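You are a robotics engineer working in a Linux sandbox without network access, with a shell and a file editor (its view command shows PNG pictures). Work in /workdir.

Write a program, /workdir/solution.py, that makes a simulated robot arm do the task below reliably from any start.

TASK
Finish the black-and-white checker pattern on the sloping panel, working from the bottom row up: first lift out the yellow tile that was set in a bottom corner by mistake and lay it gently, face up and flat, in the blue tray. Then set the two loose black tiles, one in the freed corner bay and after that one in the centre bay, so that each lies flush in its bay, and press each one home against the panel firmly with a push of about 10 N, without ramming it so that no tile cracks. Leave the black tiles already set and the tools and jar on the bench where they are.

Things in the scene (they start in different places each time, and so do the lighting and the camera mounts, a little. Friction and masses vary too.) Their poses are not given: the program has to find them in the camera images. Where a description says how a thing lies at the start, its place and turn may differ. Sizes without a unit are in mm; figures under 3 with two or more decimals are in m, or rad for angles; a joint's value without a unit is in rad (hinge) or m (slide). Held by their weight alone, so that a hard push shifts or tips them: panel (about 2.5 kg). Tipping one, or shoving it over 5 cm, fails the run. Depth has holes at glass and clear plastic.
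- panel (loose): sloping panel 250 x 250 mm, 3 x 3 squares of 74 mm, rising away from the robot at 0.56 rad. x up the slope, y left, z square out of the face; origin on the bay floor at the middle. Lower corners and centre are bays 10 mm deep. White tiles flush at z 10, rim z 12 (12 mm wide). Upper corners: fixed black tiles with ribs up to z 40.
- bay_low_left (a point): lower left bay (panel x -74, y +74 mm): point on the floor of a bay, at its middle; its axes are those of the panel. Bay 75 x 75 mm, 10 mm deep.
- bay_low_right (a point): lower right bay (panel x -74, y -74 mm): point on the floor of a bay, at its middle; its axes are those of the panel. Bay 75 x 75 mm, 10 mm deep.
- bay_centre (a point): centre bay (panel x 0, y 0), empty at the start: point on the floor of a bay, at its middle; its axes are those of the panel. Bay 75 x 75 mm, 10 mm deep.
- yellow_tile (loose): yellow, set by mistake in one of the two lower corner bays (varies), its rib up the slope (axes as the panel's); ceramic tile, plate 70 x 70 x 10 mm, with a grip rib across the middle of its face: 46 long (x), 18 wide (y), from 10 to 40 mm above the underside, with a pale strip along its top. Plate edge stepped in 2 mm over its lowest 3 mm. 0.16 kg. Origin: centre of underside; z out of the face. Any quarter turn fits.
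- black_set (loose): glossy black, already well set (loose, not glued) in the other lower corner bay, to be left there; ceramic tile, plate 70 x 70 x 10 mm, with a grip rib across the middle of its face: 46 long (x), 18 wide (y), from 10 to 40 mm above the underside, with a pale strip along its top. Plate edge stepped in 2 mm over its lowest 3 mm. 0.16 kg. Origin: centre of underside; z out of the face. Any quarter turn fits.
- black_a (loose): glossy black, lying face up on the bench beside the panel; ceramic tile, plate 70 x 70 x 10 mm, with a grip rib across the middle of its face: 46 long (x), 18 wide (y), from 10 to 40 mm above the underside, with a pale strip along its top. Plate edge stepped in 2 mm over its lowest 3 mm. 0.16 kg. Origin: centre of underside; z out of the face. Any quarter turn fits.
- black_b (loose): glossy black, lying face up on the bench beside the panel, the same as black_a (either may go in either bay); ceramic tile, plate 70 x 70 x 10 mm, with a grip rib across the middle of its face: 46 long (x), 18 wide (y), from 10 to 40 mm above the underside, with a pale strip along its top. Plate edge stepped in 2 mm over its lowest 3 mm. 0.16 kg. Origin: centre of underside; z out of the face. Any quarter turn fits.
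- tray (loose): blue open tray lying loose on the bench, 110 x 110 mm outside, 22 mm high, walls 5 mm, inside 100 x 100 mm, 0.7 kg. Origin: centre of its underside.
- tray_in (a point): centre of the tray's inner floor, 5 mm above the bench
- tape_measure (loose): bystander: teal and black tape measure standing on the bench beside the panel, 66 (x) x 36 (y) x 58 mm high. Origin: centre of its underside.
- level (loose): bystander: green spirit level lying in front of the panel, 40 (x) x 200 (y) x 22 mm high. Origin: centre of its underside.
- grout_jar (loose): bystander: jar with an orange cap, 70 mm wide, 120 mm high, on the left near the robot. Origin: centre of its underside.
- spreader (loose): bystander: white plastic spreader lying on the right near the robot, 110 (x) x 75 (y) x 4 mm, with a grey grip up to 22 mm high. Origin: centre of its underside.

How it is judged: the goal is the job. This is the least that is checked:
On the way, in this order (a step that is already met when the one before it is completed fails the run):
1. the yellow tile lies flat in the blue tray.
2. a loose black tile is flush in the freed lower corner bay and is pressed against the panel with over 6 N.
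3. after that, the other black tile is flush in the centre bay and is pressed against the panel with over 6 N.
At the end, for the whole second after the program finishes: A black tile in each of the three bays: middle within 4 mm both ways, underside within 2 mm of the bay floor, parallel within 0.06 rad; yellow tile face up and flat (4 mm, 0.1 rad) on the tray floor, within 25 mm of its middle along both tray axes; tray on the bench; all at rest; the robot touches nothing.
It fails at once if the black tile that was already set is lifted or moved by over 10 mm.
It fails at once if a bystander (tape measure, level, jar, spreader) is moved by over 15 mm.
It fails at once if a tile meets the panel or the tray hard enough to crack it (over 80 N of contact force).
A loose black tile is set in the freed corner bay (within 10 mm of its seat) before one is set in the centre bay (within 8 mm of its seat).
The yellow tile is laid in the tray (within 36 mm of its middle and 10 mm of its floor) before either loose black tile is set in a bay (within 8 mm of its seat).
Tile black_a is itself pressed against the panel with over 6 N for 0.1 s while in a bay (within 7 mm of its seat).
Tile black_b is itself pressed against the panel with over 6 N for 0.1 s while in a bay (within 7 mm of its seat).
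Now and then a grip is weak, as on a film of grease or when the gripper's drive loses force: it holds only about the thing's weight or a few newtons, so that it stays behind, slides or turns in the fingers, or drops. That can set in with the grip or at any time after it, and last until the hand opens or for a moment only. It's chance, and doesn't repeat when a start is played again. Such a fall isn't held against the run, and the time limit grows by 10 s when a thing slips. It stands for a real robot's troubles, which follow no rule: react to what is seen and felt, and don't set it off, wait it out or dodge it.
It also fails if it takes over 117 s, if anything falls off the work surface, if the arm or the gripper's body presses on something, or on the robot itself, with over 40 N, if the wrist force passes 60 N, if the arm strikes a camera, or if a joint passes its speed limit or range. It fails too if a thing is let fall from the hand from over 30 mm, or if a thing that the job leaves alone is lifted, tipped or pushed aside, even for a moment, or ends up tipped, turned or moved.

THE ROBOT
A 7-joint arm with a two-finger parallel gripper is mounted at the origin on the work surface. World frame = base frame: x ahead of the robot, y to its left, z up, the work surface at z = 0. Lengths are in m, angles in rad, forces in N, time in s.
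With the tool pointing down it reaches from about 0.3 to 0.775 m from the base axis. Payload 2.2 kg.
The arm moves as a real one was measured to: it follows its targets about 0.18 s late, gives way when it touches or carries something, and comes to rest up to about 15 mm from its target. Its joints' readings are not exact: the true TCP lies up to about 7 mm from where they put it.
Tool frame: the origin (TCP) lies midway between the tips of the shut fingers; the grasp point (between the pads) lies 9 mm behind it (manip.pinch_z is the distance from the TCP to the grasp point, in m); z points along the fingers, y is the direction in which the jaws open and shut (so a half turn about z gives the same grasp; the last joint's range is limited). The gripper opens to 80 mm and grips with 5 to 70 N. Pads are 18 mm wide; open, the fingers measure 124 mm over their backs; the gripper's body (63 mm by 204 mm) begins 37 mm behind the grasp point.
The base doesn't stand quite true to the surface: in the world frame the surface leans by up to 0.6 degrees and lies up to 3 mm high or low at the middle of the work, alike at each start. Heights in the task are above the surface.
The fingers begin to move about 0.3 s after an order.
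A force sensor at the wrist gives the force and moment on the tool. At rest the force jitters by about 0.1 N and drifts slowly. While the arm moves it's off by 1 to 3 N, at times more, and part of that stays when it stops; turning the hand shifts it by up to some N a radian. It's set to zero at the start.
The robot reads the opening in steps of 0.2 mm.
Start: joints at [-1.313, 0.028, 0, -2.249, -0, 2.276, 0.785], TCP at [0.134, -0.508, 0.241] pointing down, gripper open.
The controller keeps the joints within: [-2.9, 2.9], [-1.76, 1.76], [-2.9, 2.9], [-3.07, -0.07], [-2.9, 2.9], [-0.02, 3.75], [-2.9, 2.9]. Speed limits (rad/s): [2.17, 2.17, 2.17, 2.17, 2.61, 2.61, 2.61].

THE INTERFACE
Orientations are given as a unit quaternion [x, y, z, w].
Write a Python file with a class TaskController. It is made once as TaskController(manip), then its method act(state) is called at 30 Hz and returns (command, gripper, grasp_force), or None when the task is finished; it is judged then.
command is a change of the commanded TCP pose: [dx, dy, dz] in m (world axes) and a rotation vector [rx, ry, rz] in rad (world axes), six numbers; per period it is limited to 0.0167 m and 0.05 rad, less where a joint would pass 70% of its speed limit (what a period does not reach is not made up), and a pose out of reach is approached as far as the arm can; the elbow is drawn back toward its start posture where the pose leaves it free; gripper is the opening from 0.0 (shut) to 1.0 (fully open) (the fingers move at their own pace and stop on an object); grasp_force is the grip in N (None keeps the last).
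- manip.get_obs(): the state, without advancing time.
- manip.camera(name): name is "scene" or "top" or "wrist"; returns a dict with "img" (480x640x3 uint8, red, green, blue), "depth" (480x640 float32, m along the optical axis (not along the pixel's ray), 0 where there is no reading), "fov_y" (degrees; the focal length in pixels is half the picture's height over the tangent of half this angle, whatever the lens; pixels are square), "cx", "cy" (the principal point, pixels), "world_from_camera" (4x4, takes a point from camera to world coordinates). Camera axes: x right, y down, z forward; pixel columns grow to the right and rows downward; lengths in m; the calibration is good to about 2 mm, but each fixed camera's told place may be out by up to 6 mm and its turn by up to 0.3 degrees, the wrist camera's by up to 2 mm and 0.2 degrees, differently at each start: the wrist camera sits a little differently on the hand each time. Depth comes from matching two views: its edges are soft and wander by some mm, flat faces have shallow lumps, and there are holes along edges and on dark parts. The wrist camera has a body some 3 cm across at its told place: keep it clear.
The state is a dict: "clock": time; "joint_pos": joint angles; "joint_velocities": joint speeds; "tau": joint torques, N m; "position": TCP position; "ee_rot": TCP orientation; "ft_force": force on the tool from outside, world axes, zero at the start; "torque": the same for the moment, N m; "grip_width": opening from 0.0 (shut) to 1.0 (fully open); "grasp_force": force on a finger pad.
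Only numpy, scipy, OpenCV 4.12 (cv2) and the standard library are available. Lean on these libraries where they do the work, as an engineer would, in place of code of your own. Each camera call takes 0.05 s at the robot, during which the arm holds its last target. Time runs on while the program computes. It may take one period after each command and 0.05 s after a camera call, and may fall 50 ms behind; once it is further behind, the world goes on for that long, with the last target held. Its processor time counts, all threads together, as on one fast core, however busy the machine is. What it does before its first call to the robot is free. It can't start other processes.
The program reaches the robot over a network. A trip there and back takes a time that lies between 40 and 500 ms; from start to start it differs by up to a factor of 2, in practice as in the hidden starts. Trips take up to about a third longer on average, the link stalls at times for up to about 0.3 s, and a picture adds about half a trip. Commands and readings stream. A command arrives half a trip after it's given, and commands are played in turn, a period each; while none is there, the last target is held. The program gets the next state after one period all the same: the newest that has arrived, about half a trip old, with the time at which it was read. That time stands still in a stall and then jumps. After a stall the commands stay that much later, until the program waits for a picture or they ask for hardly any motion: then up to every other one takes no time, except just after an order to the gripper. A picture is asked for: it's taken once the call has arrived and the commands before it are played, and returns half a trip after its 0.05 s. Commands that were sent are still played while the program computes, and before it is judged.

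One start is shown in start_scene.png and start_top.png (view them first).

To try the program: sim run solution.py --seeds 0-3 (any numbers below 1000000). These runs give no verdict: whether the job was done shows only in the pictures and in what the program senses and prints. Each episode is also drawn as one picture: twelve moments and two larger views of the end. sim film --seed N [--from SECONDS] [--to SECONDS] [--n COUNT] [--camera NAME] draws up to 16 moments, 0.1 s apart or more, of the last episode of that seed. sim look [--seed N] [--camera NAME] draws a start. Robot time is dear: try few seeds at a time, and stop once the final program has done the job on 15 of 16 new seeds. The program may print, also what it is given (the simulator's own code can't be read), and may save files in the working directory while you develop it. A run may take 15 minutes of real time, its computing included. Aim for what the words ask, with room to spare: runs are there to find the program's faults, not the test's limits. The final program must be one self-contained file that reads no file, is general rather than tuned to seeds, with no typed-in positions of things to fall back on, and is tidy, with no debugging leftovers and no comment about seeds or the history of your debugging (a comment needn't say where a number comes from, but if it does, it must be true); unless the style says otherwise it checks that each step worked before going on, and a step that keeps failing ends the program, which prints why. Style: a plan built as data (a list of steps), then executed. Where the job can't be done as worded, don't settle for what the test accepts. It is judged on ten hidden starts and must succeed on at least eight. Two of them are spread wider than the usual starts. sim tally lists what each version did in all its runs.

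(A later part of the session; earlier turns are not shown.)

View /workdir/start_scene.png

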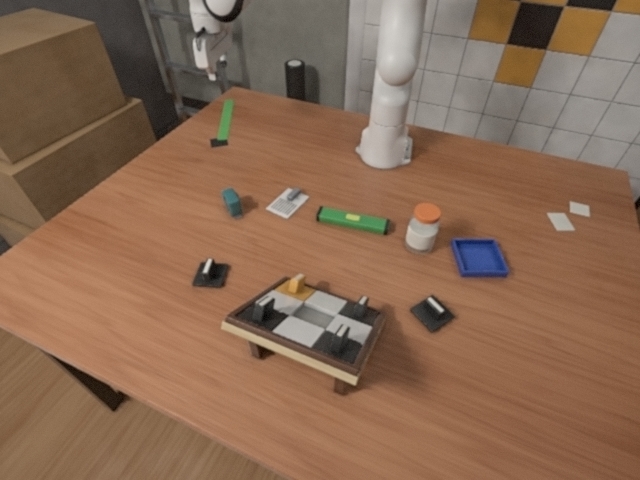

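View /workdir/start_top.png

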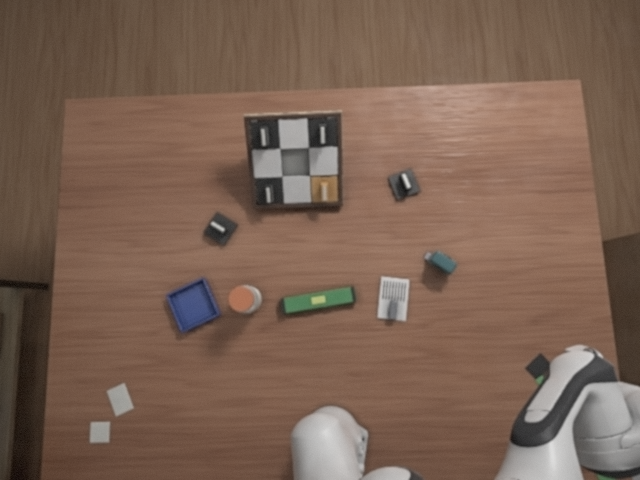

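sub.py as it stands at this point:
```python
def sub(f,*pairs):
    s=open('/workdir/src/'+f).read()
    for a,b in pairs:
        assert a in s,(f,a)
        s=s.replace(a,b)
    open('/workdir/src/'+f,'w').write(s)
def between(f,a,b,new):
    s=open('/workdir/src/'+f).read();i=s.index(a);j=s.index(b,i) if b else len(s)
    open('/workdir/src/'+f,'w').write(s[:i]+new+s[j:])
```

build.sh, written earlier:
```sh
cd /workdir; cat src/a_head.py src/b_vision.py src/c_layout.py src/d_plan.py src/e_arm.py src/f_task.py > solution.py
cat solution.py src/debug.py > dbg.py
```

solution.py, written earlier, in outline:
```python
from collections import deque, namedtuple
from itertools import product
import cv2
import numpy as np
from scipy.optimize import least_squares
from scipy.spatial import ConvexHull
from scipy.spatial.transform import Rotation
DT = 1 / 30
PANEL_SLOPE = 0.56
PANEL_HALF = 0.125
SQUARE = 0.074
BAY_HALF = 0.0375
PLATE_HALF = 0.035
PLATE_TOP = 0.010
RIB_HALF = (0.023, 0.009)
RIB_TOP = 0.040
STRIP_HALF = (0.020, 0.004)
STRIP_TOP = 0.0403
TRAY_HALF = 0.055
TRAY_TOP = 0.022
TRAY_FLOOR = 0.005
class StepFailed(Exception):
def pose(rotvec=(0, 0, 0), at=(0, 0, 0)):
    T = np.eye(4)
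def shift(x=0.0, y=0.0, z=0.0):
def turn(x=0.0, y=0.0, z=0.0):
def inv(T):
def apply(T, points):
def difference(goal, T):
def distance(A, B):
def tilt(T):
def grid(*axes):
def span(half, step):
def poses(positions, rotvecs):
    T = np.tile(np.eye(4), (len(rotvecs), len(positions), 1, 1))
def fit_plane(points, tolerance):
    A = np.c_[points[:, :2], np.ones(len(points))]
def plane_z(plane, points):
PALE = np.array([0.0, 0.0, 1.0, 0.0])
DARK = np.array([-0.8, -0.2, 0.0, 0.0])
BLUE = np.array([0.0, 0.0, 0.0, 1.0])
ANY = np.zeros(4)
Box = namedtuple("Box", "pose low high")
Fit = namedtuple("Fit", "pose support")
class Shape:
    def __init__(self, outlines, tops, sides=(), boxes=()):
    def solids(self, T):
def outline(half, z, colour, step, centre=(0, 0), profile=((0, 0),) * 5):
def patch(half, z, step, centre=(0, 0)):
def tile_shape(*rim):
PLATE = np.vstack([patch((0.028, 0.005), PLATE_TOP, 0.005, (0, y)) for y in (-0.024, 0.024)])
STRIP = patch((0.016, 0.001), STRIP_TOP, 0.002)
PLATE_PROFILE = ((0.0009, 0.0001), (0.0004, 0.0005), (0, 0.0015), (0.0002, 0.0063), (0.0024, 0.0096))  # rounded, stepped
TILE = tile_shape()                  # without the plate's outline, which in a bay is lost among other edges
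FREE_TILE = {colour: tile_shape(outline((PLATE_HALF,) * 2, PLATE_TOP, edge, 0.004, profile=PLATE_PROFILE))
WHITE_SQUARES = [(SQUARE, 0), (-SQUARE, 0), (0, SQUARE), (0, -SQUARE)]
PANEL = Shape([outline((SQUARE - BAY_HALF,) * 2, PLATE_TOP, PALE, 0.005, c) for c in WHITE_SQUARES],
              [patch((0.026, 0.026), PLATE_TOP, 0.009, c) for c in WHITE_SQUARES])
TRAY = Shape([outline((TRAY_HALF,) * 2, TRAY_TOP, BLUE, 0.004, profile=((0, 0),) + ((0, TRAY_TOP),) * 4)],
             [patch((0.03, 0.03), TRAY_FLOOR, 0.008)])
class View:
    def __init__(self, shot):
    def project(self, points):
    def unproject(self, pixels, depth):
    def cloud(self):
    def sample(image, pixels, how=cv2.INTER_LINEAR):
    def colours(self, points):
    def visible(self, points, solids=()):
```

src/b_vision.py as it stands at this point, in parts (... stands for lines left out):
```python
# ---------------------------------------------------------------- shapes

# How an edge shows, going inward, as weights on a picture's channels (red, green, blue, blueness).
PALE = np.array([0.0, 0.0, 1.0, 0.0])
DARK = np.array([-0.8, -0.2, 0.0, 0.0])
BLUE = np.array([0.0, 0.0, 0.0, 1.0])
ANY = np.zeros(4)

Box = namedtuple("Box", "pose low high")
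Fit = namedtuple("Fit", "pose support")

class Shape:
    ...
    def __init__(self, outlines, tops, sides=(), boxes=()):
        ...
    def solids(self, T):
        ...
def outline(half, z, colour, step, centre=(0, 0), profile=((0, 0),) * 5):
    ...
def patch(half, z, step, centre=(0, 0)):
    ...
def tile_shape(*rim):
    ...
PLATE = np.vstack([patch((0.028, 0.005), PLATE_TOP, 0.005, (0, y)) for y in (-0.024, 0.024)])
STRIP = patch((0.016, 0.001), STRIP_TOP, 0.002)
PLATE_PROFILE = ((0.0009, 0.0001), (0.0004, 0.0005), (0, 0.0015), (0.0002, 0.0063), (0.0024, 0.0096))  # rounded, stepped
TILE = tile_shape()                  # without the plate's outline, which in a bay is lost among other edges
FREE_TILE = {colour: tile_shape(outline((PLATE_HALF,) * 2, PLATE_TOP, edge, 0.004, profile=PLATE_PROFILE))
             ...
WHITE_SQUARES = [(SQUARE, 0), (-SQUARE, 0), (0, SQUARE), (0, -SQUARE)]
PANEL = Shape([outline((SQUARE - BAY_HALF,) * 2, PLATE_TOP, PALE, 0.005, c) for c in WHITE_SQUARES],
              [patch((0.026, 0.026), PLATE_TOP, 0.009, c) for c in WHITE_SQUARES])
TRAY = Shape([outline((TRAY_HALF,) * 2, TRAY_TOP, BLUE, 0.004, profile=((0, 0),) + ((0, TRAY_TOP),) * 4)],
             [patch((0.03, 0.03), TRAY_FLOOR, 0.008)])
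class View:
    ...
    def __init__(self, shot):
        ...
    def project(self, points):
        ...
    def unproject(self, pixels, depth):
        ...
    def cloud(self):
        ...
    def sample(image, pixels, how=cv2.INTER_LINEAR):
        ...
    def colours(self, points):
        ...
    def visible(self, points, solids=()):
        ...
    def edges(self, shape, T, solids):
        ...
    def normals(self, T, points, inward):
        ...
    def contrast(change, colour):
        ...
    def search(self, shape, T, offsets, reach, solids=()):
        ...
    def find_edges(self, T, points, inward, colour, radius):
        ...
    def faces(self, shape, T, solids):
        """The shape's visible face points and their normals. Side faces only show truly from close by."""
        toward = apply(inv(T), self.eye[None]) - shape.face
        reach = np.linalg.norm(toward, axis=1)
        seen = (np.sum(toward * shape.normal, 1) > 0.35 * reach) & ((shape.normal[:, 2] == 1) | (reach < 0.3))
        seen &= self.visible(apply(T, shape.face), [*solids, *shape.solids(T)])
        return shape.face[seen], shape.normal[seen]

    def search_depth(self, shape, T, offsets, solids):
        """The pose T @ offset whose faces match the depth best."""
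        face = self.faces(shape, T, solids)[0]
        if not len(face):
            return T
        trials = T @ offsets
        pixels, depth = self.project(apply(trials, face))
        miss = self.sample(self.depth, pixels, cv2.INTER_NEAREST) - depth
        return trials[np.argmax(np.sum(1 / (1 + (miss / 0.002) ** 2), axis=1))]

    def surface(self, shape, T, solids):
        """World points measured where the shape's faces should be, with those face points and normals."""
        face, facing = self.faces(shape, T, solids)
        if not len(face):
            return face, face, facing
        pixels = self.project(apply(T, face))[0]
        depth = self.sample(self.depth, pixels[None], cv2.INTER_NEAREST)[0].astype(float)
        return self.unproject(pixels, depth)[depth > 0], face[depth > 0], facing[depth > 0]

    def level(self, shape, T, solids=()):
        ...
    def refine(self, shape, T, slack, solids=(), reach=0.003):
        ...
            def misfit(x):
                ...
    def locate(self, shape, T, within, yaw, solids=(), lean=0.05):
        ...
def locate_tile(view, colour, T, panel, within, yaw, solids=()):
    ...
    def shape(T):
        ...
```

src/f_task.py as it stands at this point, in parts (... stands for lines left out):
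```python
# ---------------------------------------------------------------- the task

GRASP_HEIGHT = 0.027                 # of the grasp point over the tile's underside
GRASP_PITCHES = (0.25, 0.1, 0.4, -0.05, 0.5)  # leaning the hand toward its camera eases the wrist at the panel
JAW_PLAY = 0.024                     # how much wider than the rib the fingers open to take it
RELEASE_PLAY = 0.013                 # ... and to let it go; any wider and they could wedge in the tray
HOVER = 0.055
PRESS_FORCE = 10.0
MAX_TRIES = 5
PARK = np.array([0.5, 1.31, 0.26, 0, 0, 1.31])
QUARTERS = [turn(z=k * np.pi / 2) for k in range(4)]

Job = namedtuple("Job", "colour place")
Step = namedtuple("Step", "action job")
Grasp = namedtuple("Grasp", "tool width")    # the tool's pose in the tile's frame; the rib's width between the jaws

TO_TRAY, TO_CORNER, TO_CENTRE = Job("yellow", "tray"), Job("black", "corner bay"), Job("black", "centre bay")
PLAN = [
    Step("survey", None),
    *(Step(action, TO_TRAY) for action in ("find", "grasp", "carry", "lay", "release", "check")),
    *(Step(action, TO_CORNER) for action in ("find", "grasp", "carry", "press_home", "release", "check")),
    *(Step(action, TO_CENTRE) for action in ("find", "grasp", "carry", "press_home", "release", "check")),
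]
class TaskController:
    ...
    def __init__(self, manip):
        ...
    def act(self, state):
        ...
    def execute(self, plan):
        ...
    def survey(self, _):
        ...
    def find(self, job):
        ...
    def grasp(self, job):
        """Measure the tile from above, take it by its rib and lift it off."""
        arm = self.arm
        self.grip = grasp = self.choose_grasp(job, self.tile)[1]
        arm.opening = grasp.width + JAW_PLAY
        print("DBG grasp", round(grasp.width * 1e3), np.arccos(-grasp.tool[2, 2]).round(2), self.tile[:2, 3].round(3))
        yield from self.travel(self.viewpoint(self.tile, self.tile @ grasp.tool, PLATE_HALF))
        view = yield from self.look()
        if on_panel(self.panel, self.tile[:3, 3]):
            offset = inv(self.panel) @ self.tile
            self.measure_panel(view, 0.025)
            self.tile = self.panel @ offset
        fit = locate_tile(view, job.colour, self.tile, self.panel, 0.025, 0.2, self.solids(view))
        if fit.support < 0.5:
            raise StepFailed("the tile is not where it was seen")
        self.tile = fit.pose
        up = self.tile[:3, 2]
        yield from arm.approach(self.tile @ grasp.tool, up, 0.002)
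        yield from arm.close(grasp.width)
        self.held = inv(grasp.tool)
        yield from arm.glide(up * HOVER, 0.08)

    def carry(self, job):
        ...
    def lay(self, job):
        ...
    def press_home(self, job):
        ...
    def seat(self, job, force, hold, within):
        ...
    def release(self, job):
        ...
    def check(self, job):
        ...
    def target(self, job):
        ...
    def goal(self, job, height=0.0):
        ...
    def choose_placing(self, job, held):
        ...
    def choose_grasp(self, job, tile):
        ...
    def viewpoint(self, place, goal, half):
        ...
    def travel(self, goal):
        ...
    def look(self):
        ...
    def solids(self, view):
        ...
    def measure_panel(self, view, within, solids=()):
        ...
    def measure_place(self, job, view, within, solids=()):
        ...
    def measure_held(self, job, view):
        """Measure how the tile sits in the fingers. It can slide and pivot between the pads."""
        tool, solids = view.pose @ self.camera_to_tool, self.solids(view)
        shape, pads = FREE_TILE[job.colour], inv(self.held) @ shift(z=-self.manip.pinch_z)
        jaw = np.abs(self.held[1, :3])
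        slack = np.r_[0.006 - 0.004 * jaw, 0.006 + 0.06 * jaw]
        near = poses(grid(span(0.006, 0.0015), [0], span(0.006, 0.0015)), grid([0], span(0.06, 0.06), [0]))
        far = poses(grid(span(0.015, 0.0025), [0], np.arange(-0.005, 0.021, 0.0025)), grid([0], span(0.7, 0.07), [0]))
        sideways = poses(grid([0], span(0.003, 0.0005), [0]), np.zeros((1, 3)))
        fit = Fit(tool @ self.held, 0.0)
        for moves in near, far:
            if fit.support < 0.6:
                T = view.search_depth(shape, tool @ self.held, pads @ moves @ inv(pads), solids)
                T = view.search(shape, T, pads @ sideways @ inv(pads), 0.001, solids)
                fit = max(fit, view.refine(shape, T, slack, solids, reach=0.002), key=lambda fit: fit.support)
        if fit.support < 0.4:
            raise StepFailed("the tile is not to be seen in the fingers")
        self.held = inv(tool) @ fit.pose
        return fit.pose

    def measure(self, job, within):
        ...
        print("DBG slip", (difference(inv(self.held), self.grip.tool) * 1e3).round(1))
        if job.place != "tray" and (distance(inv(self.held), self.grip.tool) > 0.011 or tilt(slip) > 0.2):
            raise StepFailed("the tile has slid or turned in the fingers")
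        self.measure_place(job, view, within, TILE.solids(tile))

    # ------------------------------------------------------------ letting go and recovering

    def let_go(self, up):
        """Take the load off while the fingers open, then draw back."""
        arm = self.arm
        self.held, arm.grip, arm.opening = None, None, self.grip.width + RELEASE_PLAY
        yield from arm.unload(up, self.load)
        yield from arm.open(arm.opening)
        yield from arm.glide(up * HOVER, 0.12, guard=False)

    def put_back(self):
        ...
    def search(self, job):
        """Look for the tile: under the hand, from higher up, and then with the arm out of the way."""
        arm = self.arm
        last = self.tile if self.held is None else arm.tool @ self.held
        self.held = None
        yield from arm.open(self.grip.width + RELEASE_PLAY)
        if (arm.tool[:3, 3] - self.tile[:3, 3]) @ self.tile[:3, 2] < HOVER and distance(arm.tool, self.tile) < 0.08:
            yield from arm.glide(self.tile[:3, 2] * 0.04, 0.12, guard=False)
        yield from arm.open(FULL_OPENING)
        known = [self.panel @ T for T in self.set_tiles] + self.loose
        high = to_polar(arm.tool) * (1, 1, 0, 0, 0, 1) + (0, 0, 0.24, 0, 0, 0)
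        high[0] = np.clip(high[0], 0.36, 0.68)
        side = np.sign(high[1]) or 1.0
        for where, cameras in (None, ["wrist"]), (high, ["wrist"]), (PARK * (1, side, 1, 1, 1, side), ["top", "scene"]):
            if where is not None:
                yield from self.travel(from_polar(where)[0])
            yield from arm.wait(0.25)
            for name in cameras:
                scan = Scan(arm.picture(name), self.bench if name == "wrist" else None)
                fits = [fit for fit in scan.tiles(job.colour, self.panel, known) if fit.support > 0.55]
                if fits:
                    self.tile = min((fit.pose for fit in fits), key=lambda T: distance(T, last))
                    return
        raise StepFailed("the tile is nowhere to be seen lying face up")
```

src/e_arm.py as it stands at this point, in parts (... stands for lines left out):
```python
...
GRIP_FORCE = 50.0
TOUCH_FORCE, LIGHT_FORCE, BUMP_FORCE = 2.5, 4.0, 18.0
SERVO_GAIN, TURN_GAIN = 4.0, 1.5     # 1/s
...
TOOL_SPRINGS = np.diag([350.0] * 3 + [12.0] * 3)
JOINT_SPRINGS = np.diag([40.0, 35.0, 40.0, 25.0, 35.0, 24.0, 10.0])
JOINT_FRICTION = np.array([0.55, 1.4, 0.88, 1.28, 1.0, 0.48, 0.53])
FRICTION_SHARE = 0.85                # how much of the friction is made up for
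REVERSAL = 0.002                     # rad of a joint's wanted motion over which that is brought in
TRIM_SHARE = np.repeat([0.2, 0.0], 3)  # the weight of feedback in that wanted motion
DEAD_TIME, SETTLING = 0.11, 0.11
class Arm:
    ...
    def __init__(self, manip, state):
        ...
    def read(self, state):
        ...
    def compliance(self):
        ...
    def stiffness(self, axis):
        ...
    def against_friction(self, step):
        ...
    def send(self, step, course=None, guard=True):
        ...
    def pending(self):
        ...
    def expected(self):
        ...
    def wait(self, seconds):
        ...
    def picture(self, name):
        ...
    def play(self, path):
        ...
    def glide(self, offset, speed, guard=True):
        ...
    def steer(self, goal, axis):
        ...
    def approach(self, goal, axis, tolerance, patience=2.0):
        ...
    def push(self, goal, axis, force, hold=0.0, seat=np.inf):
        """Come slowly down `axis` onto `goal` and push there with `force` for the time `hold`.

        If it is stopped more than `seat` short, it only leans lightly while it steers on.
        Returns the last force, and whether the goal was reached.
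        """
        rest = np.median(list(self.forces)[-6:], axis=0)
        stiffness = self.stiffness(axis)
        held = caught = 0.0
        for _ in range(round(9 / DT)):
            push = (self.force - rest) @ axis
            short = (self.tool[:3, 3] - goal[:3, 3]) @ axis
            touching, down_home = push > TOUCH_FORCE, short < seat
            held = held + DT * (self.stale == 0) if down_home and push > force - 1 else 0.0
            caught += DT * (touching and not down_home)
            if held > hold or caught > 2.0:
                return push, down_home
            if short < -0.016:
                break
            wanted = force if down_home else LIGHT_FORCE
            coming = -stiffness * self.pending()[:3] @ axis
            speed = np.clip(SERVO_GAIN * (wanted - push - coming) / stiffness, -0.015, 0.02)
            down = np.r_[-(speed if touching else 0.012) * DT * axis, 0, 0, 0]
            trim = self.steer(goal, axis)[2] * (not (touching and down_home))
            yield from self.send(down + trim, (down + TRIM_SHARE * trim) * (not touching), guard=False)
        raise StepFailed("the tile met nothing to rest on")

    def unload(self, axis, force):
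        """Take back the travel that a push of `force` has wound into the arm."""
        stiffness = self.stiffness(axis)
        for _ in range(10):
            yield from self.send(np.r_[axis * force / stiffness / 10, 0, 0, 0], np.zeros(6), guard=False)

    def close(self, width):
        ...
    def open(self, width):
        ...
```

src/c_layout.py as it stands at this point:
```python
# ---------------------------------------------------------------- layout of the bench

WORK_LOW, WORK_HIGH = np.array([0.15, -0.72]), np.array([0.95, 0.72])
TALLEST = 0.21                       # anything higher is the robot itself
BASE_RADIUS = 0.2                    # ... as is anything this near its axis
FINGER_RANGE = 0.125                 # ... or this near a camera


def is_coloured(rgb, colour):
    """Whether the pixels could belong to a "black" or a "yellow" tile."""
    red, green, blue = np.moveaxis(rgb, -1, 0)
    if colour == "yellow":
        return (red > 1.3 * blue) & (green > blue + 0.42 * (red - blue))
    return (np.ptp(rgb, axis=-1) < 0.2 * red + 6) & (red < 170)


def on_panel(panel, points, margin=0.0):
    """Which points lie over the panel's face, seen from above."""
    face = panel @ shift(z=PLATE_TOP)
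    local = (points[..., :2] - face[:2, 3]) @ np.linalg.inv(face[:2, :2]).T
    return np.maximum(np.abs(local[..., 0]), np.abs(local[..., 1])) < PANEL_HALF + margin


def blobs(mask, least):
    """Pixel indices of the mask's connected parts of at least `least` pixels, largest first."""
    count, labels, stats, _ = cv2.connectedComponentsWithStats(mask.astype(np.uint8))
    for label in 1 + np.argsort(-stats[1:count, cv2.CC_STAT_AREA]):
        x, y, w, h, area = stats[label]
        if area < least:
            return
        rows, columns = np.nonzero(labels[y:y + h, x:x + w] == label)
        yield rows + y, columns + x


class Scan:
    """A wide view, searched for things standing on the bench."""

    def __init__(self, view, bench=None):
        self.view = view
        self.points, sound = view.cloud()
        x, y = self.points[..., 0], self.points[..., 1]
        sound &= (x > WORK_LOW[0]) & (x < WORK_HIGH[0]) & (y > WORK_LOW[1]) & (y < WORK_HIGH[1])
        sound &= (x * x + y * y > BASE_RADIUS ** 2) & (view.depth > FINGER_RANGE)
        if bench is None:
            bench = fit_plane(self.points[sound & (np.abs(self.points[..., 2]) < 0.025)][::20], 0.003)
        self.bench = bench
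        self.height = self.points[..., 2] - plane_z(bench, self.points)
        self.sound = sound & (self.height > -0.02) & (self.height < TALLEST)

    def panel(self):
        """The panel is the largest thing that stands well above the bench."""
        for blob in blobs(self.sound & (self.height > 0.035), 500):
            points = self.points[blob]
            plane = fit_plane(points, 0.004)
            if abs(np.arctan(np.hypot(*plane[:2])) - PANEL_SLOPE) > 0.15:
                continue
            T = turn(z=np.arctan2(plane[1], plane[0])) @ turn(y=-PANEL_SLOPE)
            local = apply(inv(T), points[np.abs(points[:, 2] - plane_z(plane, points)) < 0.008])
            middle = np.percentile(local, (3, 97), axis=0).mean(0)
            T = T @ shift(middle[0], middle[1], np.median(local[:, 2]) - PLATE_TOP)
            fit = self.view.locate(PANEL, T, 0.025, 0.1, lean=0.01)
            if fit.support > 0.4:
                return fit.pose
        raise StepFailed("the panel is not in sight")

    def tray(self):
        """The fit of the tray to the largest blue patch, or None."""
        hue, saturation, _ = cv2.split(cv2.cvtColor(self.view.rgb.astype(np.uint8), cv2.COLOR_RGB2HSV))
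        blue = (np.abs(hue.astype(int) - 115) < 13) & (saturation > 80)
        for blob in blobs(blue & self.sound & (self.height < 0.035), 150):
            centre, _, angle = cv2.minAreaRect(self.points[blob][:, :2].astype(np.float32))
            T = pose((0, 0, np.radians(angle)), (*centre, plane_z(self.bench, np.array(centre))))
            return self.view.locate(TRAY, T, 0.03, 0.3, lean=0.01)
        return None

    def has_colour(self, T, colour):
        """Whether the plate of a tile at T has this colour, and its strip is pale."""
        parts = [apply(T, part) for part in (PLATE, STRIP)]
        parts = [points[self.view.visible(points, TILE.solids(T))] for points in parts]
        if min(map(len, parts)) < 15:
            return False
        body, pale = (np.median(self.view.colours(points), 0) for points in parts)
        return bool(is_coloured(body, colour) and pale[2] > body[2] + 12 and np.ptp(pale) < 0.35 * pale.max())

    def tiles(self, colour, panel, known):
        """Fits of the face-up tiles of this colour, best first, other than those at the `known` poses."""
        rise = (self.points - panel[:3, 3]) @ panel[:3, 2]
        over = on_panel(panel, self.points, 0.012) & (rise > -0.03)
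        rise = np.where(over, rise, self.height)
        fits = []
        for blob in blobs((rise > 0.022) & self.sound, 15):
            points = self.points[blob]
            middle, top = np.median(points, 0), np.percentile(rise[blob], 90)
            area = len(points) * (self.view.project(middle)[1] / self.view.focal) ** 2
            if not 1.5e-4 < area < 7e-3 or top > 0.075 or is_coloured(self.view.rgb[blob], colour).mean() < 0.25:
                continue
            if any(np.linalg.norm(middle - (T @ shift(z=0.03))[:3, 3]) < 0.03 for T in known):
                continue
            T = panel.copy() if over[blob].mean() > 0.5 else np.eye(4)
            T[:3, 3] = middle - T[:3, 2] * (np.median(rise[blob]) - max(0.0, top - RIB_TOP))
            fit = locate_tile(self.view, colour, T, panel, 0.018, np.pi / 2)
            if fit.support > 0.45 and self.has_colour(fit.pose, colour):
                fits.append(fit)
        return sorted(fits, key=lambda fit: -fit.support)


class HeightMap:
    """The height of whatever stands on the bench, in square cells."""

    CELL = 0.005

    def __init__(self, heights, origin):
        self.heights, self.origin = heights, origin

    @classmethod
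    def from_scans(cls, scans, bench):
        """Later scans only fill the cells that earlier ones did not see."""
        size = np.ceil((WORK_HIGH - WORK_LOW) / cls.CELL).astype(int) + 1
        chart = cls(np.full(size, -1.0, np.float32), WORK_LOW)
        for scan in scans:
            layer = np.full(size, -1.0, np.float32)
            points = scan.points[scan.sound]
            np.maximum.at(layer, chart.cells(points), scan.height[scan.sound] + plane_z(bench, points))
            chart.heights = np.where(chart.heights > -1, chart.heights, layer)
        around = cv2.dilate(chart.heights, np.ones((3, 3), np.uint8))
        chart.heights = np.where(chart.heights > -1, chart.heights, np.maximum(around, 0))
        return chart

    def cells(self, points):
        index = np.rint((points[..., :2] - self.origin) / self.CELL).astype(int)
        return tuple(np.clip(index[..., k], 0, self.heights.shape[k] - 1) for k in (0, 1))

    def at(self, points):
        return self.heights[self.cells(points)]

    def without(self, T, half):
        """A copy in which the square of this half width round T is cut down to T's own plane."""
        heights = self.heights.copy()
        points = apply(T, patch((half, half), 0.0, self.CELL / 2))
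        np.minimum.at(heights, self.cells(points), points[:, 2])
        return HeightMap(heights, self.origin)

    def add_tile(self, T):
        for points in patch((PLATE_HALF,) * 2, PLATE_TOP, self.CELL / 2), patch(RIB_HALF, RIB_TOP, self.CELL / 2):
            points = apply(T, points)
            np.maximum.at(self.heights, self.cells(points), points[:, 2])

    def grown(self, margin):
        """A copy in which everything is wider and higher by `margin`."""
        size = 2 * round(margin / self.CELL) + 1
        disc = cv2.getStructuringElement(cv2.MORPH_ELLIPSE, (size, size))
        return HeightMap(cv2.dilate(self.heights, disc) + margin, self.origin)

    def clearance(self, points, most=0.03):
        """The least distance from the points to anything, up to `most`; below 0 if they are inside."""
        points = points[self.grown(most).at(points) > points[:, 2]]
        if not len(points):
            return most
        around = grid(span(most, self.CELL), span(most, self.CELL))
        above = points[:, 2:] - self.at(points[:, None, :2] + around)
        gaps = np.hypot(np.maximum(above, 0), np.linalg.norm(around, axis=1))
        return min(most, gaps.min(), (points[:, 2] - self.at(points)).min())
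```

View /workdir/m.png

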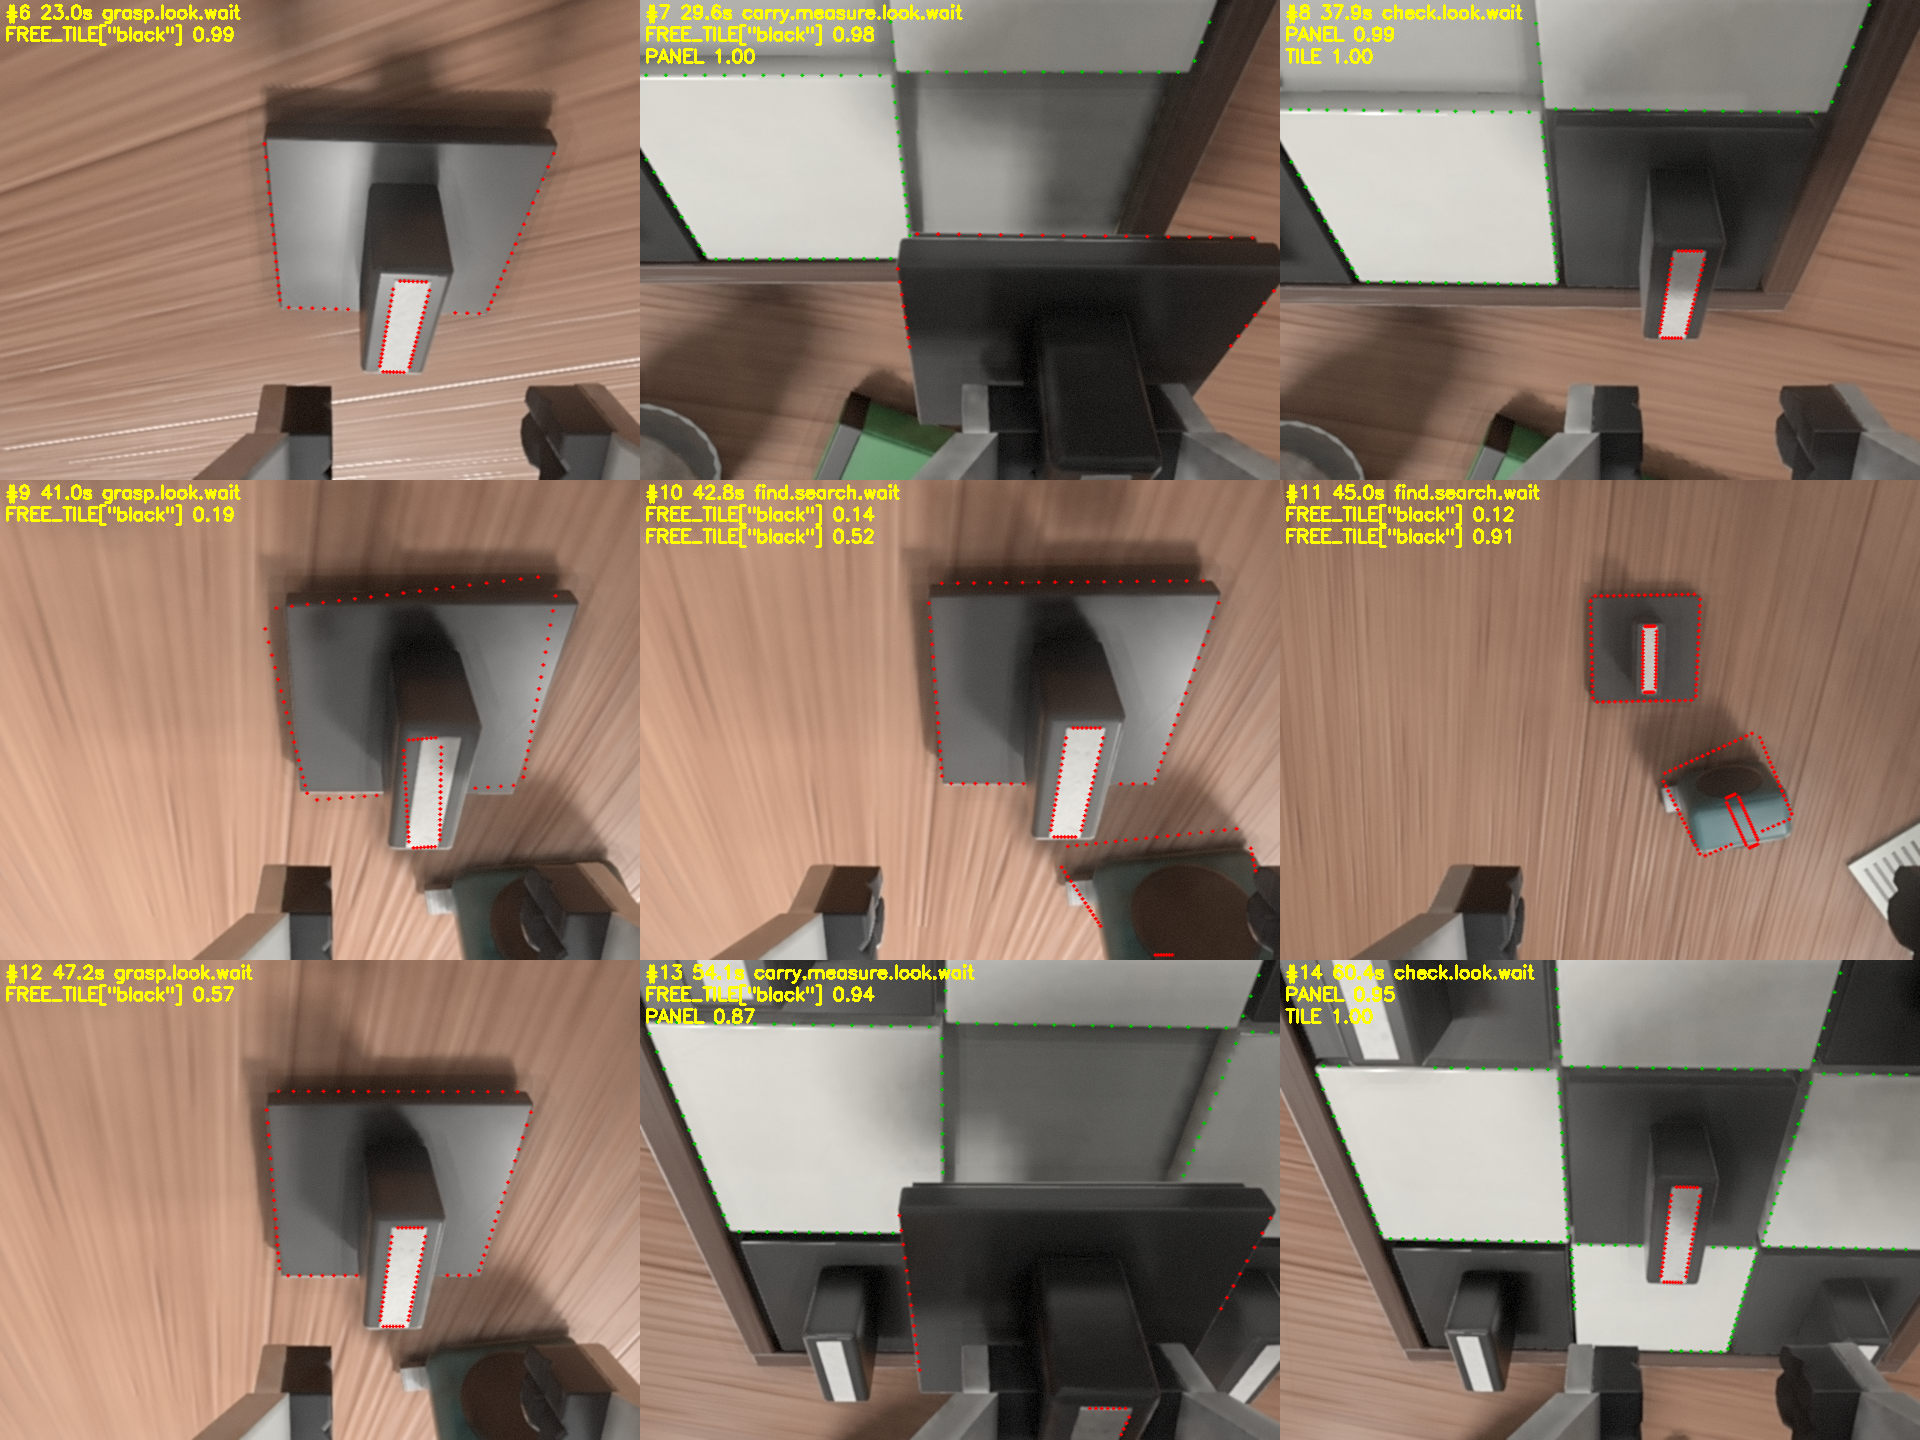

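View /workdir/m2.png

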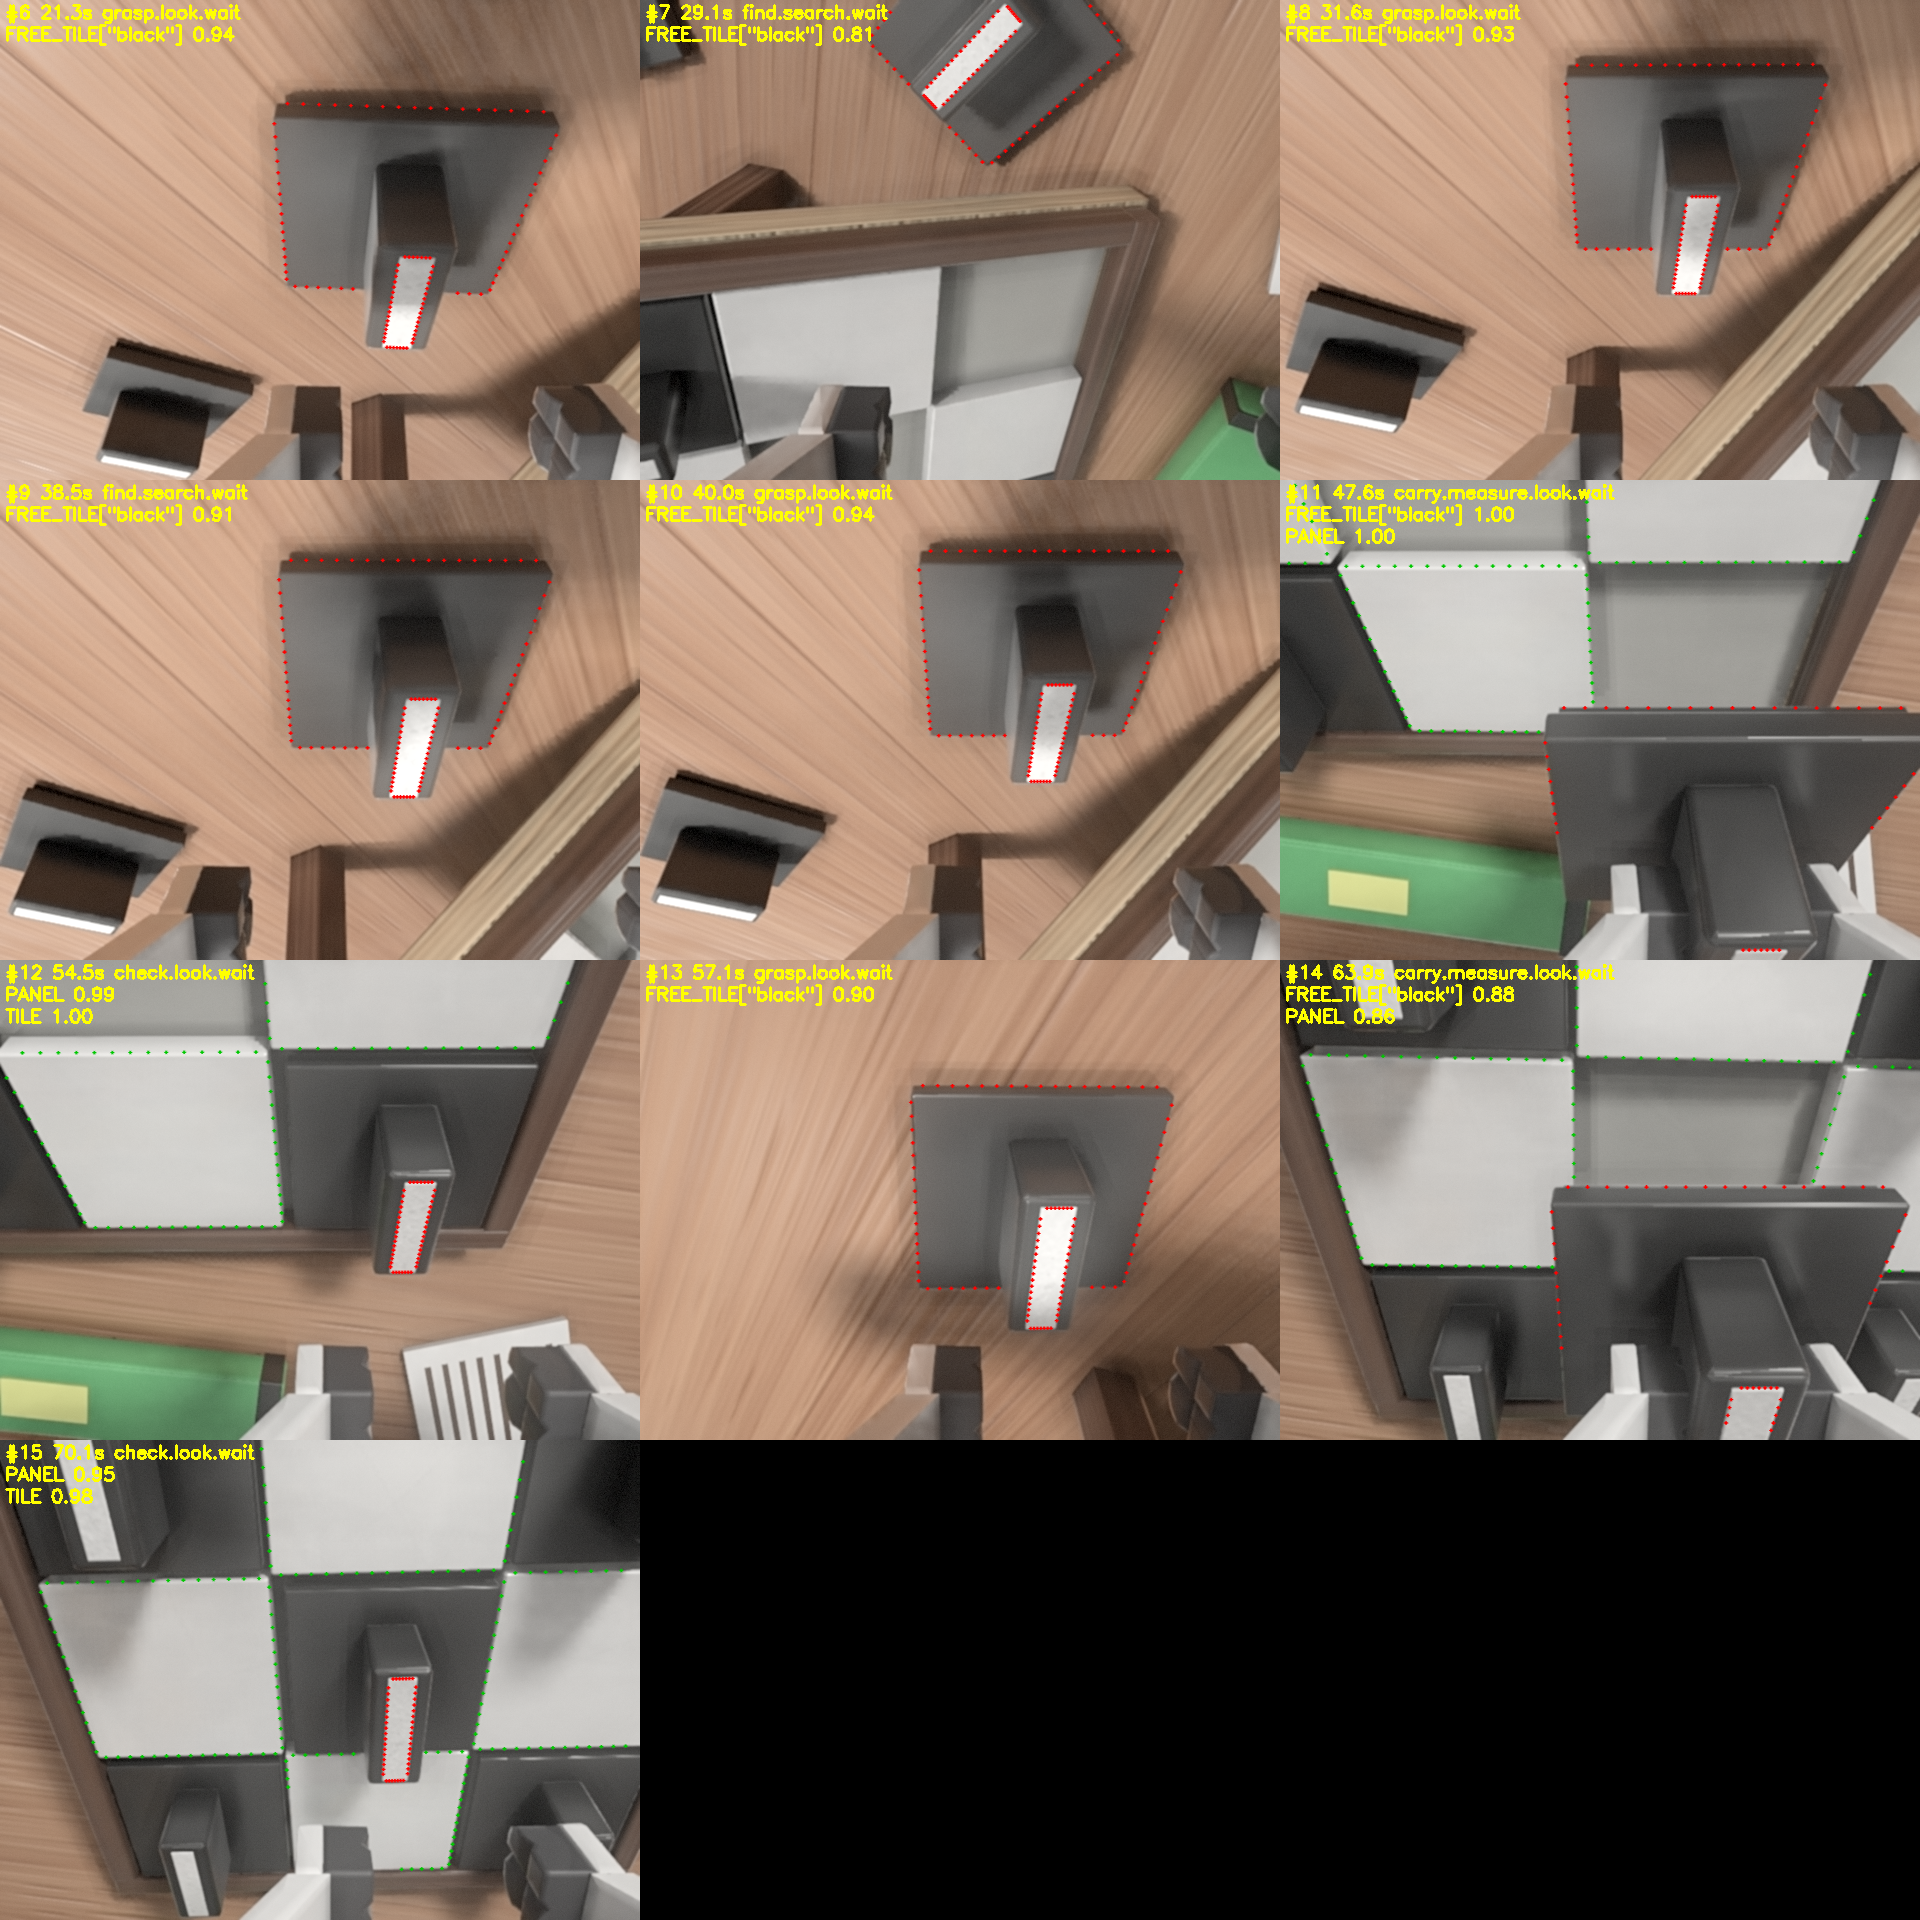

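```bash
cd /workdir; python - <<'E'
from sub import *
sub('b_vision.py',("DARK = np.array([-0.8, -0.2, 0.0, 0.0])","DARK = np.array([-0.5, -0.1, 0.0, 0.8])   # darker, or less brown than the bench where a highlight lies on it"))
between('b_vision.py','    def search_depth(','    def surface(','''    def depth_match(self, points, trials, tolerance):
        """For each trial pose, about how many of the points then lie on the measured surface."""
        scores = []
        for batch in np.array_split(trials, 1 + len(trials) // 4000):
            pixels, depth = self.project(apply(batch, points))
            miss = self.sample(self.depth, pixels, cv2.INTER_NEAREST) - depth
            scores.append(np.sum(1 / (1 + (miss / tolerance) ** 2), axis=1))
        return np.concatenate(scores)

''')
sub('f_task.py',('''                T = view.search_depth(shape, tool @ self.held, pads @ moves @ inv(pads), solids)
''','''                trials = tool @ self.held @ pads @ moves @ inv(pads)
                T = trials[np.argmax(view.depth_match(face, trials, 0.002))]
'''),("        fit = Fit(tool @ self.held, 0.0)\n","        face = view.faces(shape, tool @ self.held, solids)[0]\n        fit = Fit(tool @ self.held, 0.0)\n"),
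("RELEASE_PLAY = 0.013                 # ... and to let it go; any wider and they could wedge in the tray\n","TRAY_OPENING = 0.059                 # opened any wider, they could wedge between the tray's walls\n"),
("how much wider than the rib the fingers open to take it","how much wider than the rib the fingers open"),
("self.grip.width + RELEASE_PLAY","self.opening()"),("        arm.opening = grasp.width + JAW_PLAY\n","        arm.opening = self.opening()\n"),
("    def let_go(self, up):",'''    def opening(self):
        """How far to open the fingers round the tile's rib."""
        opening = self.grip.width + JAW_PLAY
        return min(opening, TRAY_OPENING) if distance(self.tile, self.tray) < 0.075 else opening

    def let_go(self, up):'''),
("        self.grip = grasp = self.choose_grasp(job, self.tile)[1]\n","""        cost, grasp = self.choose_grasp(job, self.tile)
        self.grip = grasp
        if cost > HOPELESS:
            raise StepFailed("there is no room for the hand at the tile")
"""),("MAX_TRIES = 5\n","MAX_TRIES = 6\nHOPELESS = 150.0                     # a grasp of this cost is out of reach or well inside something\n"),
("        self.held = inv(grasp.tool)\n","        self.held = inv(grasp.tool)\n        self.chart = self.chart.without(self.tile, PLATE_HALF + 0.008)\n"),
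('''        high = to_polar(arm.tool) * (1, 1, 0, 0, 0, 1) + (0, 0, 0.24, 0, 0, 0)
        high[0] = np.clip(high[0], 0.36, 0.68)
''','''        over = arm.tool.copy()
        over[:3, 3] = last[:3, 3] + 0.05 * over[:3, 0]
        high = to_polar(over) * (1, 1, 0, 0, 0, 1) + (0, 0, 0.24, 0, 0, 0)
        high[0] = np.clip(high[0], 0.38, 0.68)
'''),
("fits = [fit for fit in scan.tiles(job.colour, self.panel, known) if fit.support > 0.55]","fits = scan.tiles(job.colour, self.panel, known)"))
sub('e_arm.py',('''            wanted = force if down_home else LIGHT_FORCE
''','''            height, _, trim = self.steer(goal, axis)
            trim *= not (touching and down_home)
            wanted = force if down_home else LIGHT_FORCE
'''),('''            down = np.r_[-(speed if touching else 0.012) * DT * axis, 0, 0, 0]
            trim = self.steer(goal, axis)[2] * (not (touching and down_home))
''','''            if not touching:
                speed = 0.013 if height > 0.002 else 6.0 / stiffness
            down = np.r_[-speed * DT * axis, 0, 0, 0]
'''),("axis * force / stiffness / 10","0.08 * axis * force / stiffness"),("Take back the travel that","Take back most of the travel that"))
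between('c_layout.py','    def tiles(','class HeightMap','''    def tiles(self, colour, panel, known):
        """Fits of the face-up tiles of this colour, other than those at the `known` poses."""
        rise = (self.points - panel[:3, 3]) @ panel[:3, 2]
        over = on_panel(panel, self.points, 0.012) & (rise > -0.03)
        rise = np.where(over, rise, self.height)
        ribs = (rise > 0.024) & self.sound
        ribs[ribs] = is_coloured(self.view.rgb[ribs], colour) | is_coloured(self.view.rgb[ribs], "grey")
        fits = []
        for blob in blobs(ribs, 15):
            top = np.percentile(rise[blob], 90)
            crest = rise[blob] > top - 0.012
            middle = np.median(self.points[blob][crest], 0)
            reach = self.view.project(middle)[1]
            if not 1.5e-4 < len(crest) * (reach / self.view.focal) ** 2 < 0.01 or top > 0.095:
                continue
            if any(np.linalg.norm(middle - (T @ shift(z=RIB_TOP))[:3, 3]) < 0.025 for T in known):
                continue
            T = panel.copy() if over[blob].mean() > 0.5 else np.eye(4)
            T[:3, 3] = middle - T[:3, 2] * (np.median(rise[blob][crest]) - max(0.0, top - RIB_TOP))
            fit = locate_tile(self.view, colour, T, panel, 0.018, np.pi / 2)
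            if fit.support < 0.7 and reach < 0.45:
                leaning = locate_tile(self.view, colour, self.leaning_tile(T), panel, 0.012, 0.2)
                fit = max(fit, leaning, key=lambda fit: fit.support)
            if fit.support > 0.45 and self.has_colour(fit.pose, colour):
                fits.append(fit)
        return fits

    def leaning_tile(self, T):
        """The pose, by depth alone, of a tile that leans on something with its rib's top near that of T."""
        leans = poses(grid(span(0.012, 0.012), span(0.012, 0.012), [-0.008, 0]), grid(span(0.6, 0.15), span(0.6, 0.15), [0]))
        yaws = poses(np.array([[0, 0, -RIB_TOP]]), grid([0], [0], np.arange(0, np.pi, 0.17)))
        trials = (T @ shift(z=RIB_TOP) @ leans[:, None] @ yaws).reshape(-1, 4, 4)
        return trials[np.argmax(self.view.depth_match(np.vstack([PLATE[::3], STRIP[1::3]]), trials, 0.004))]


''')
between('c_layout.py','    """Whether the pixels could','def on_panel','''    """Whether the pixels could be of a "yellow" or a "black" tile, or else are "grey" at any brightness."""
    red, green, blue = np.moveaxis(rgb, -1, 0)
    if colour == "yellow":
        return (red > 1.3 * blue) & (green > blue + 0.42 * (red - blue))
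    return (np.ptp(rgb, axis=-1) < 0.2 * red + 6) & ((red < 190) | (colour == "grey"))


''')
E
sh build.sh; cat > pert.py <<'E'
import pickle,sys,time,glob
from solution import *
from multiprocessing import Pool
np.set_printoptions(precision=1,suppress=True,linewidth=170)
class M: pinch_z=.0088
def run(f):
    L=pickle.load(open(f,'rb'));T=L['ticks'];c=TaskController(M());c.arm=Arm(c.manip,T[0][0]);rng=np.random.default_rng(0)
    c.camera_to_tool=inv(L['pics'][0][1]['world_from_camera'])@c.arm.tool;c.set_tiles=[];out=[]
    c.panel=[e for e in L['ev'] if e[2]=='PANEL'][0][3];bench=Scan(View(L['pics'][1][1])).bench
    for i,(n,s,k) in list(enumerate(L['pics']))[3:]:
        name=T[k-1][2];ev=[e for e in L['ev'] if e[1]==i]
        for e in ev:
            if e[2]=='PANEL' and e[4]>.6: c.panel=e[3]
        if n!='wrist' or 'measure' in name: continue
        te=[e for e in ev if 'TILE' in e[2] and e[4]>.5]
        if not te: continue
        te=max(te,key=lambda e:e[4]);v=View(s);c.arm.read(T[k-1][0]);sol=c.solids(v)
        col='yellow' if is_coloured(np.median(v.colours(apply(te[3],PLATE)),0),'yellow') else 'black'
        ref=locate_tile(v,col,te[3],c.panel,.005,.1,sol);bad=0
        for r in range(6):
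            g=locate_tile(v,col,te[3]@shift(*rng.uniform(-1,1,3)*(.016,.016,.008))@turn(*rng.uniform(-1,1,3)*(.05,.05,.15)),c.panel,.025,.2,sol)
            if distance(g.pose,ref.pose)>.0012: bad+=1;w=(distance(g.pose,ref.pose)*1e3,g.support)
        t=time.time();known=[c.panel@shift(x,y) for x in(-.074,.074) for y in (-.074,.074) if distance(c.panel@shift(x,y),ref.pose)>.03]
        F=Scan(v,bench).tiles(col,c.panel,known);t=time.time()-t
        d=min([distance(x.pose,ref.pose) for x in F]+[1])
        out.append((f[7:13],i,col,round(float(ref.support),2),bad,np.round(w,2) if bad else '',len(F),round(d*1e3,1),round(t,2)))
    return out
if __name__=='__main__':
  with Pool(4) as p: o=sum(p.map(run,sorted(glob.glob('data/r_*.pkl'))),[])
  print(len(o),'support',np.percentile([x[3] for x in o],[0,10,50]),'scan time',np.percentile([x[8] for x in o],[50,100]))
  for x in o:
    if x[3]<.75 or x[4] or x[7]>1.5 or x[6]>1: print(*x)
E
OMP_NUM_THREADS=1 python pert.py;  OMP_NUM_THREADS=1 python off.py data/start{0,1,2,3,4,5,6,7,8,9,10,11}.pkl | grep survey
```

```text
84 support [0.6 0.8 1. ] scan time [0.3 1.6]
075902 5 yellow 1.0 0  2 0.0 1.57
0b8aa0 6 black 0.6 5 [2.5 0.7] 1 2.5 0.23
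23d8da 3 yellow 0.98 0  0 1000.0 0.73
23d8da 15 black 0.98 3 [50.4  0.1] 1 0.0 0.14
303cef 10 black 0.8 0  0 1000.0 0.42
b455b4 6 black 0.73 0  1 0.0 0.2
dc2b75 6 black 0.93 0  2 0.0 0.4
dc2b75 8 black 0.94 0  2 0.0 0.46
dc2b75 9 black 0.94 0  2 0.0 0.45
dc2b75 10 black 0.94 0  2 0.0 0.47
data/start0.pkl survey 1.09 [0.513 0.063] 0.074 [ 0.422 -0.409] [array([0.375, 0.423]), array([ 0.577, -0.382])]
data/start1.pkl survey 2.25 [0.52  0.114] -0.074 [0.68  0.222] [array([ 0.557, -0.385]), array([0.532, 0.413])]
data/start2.pkl survey 1.82 [0.699 0.066] -0.074 [0.418 0.245] [array([ 0.566, -0.419]), array([ 0.549, -0.3  ])]
data/start3.pkl survey 1.39 [ 0.571 -0.027] -0.074 [0.494 0.262] [array([ 0.387, -0.324]), array([0.65 , 0.217])]
data/start4.pkl survey 1.20 [ 0.707 -0.028] 0.074 [ 0.524 -0.366] [array([ 0.606, -0.25 ]), array([0.481, 0.287])]
data/start5.pkl survey 1.17 [0.499 0.125] -0.074 [0.6 0.4] [array([ 0.48 , -0.327]), array([0.38 , 0.376])]
data/start6.pkl survey 1.26 [ 0.673 -0.026] -0.074 [0.536 0.226] [array([0.388, 0.293]), array([ 0.35 , -0.371])]
data/start7.pkl survey 1.43 [0.611 0.114] 0.074 [0.543 0.355] [array([0.398, 0.227]), array([ 0.682, -0.208])]
data/start8.pkl survey 1.55 [ 0.589 -0.024] 0.074 [ 0.392 -0.414] [array([0.379, 0.338]), array([ 0.609, -0.301])]
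data/start9.pkl survey 1.34 [ 0.645 -0.068] 0.074 [ 0.341 -0.354] [array([ 0.512, -0.363]), array([0.561, 0.353])]
data/start10.pkl survey 1.19 [ 0.549 -0.06 ] 0.074 [ 0.535 -0.403] [array([0.444, 0.432]), array([ 0.671, -0.212])]
data/start11.pkl survey 1.67 [ 0.679 -0.079] 0.074 [0.555 0.395] [array([ 0.521, -0.327]), array([0.342, 0.31 ])]
```

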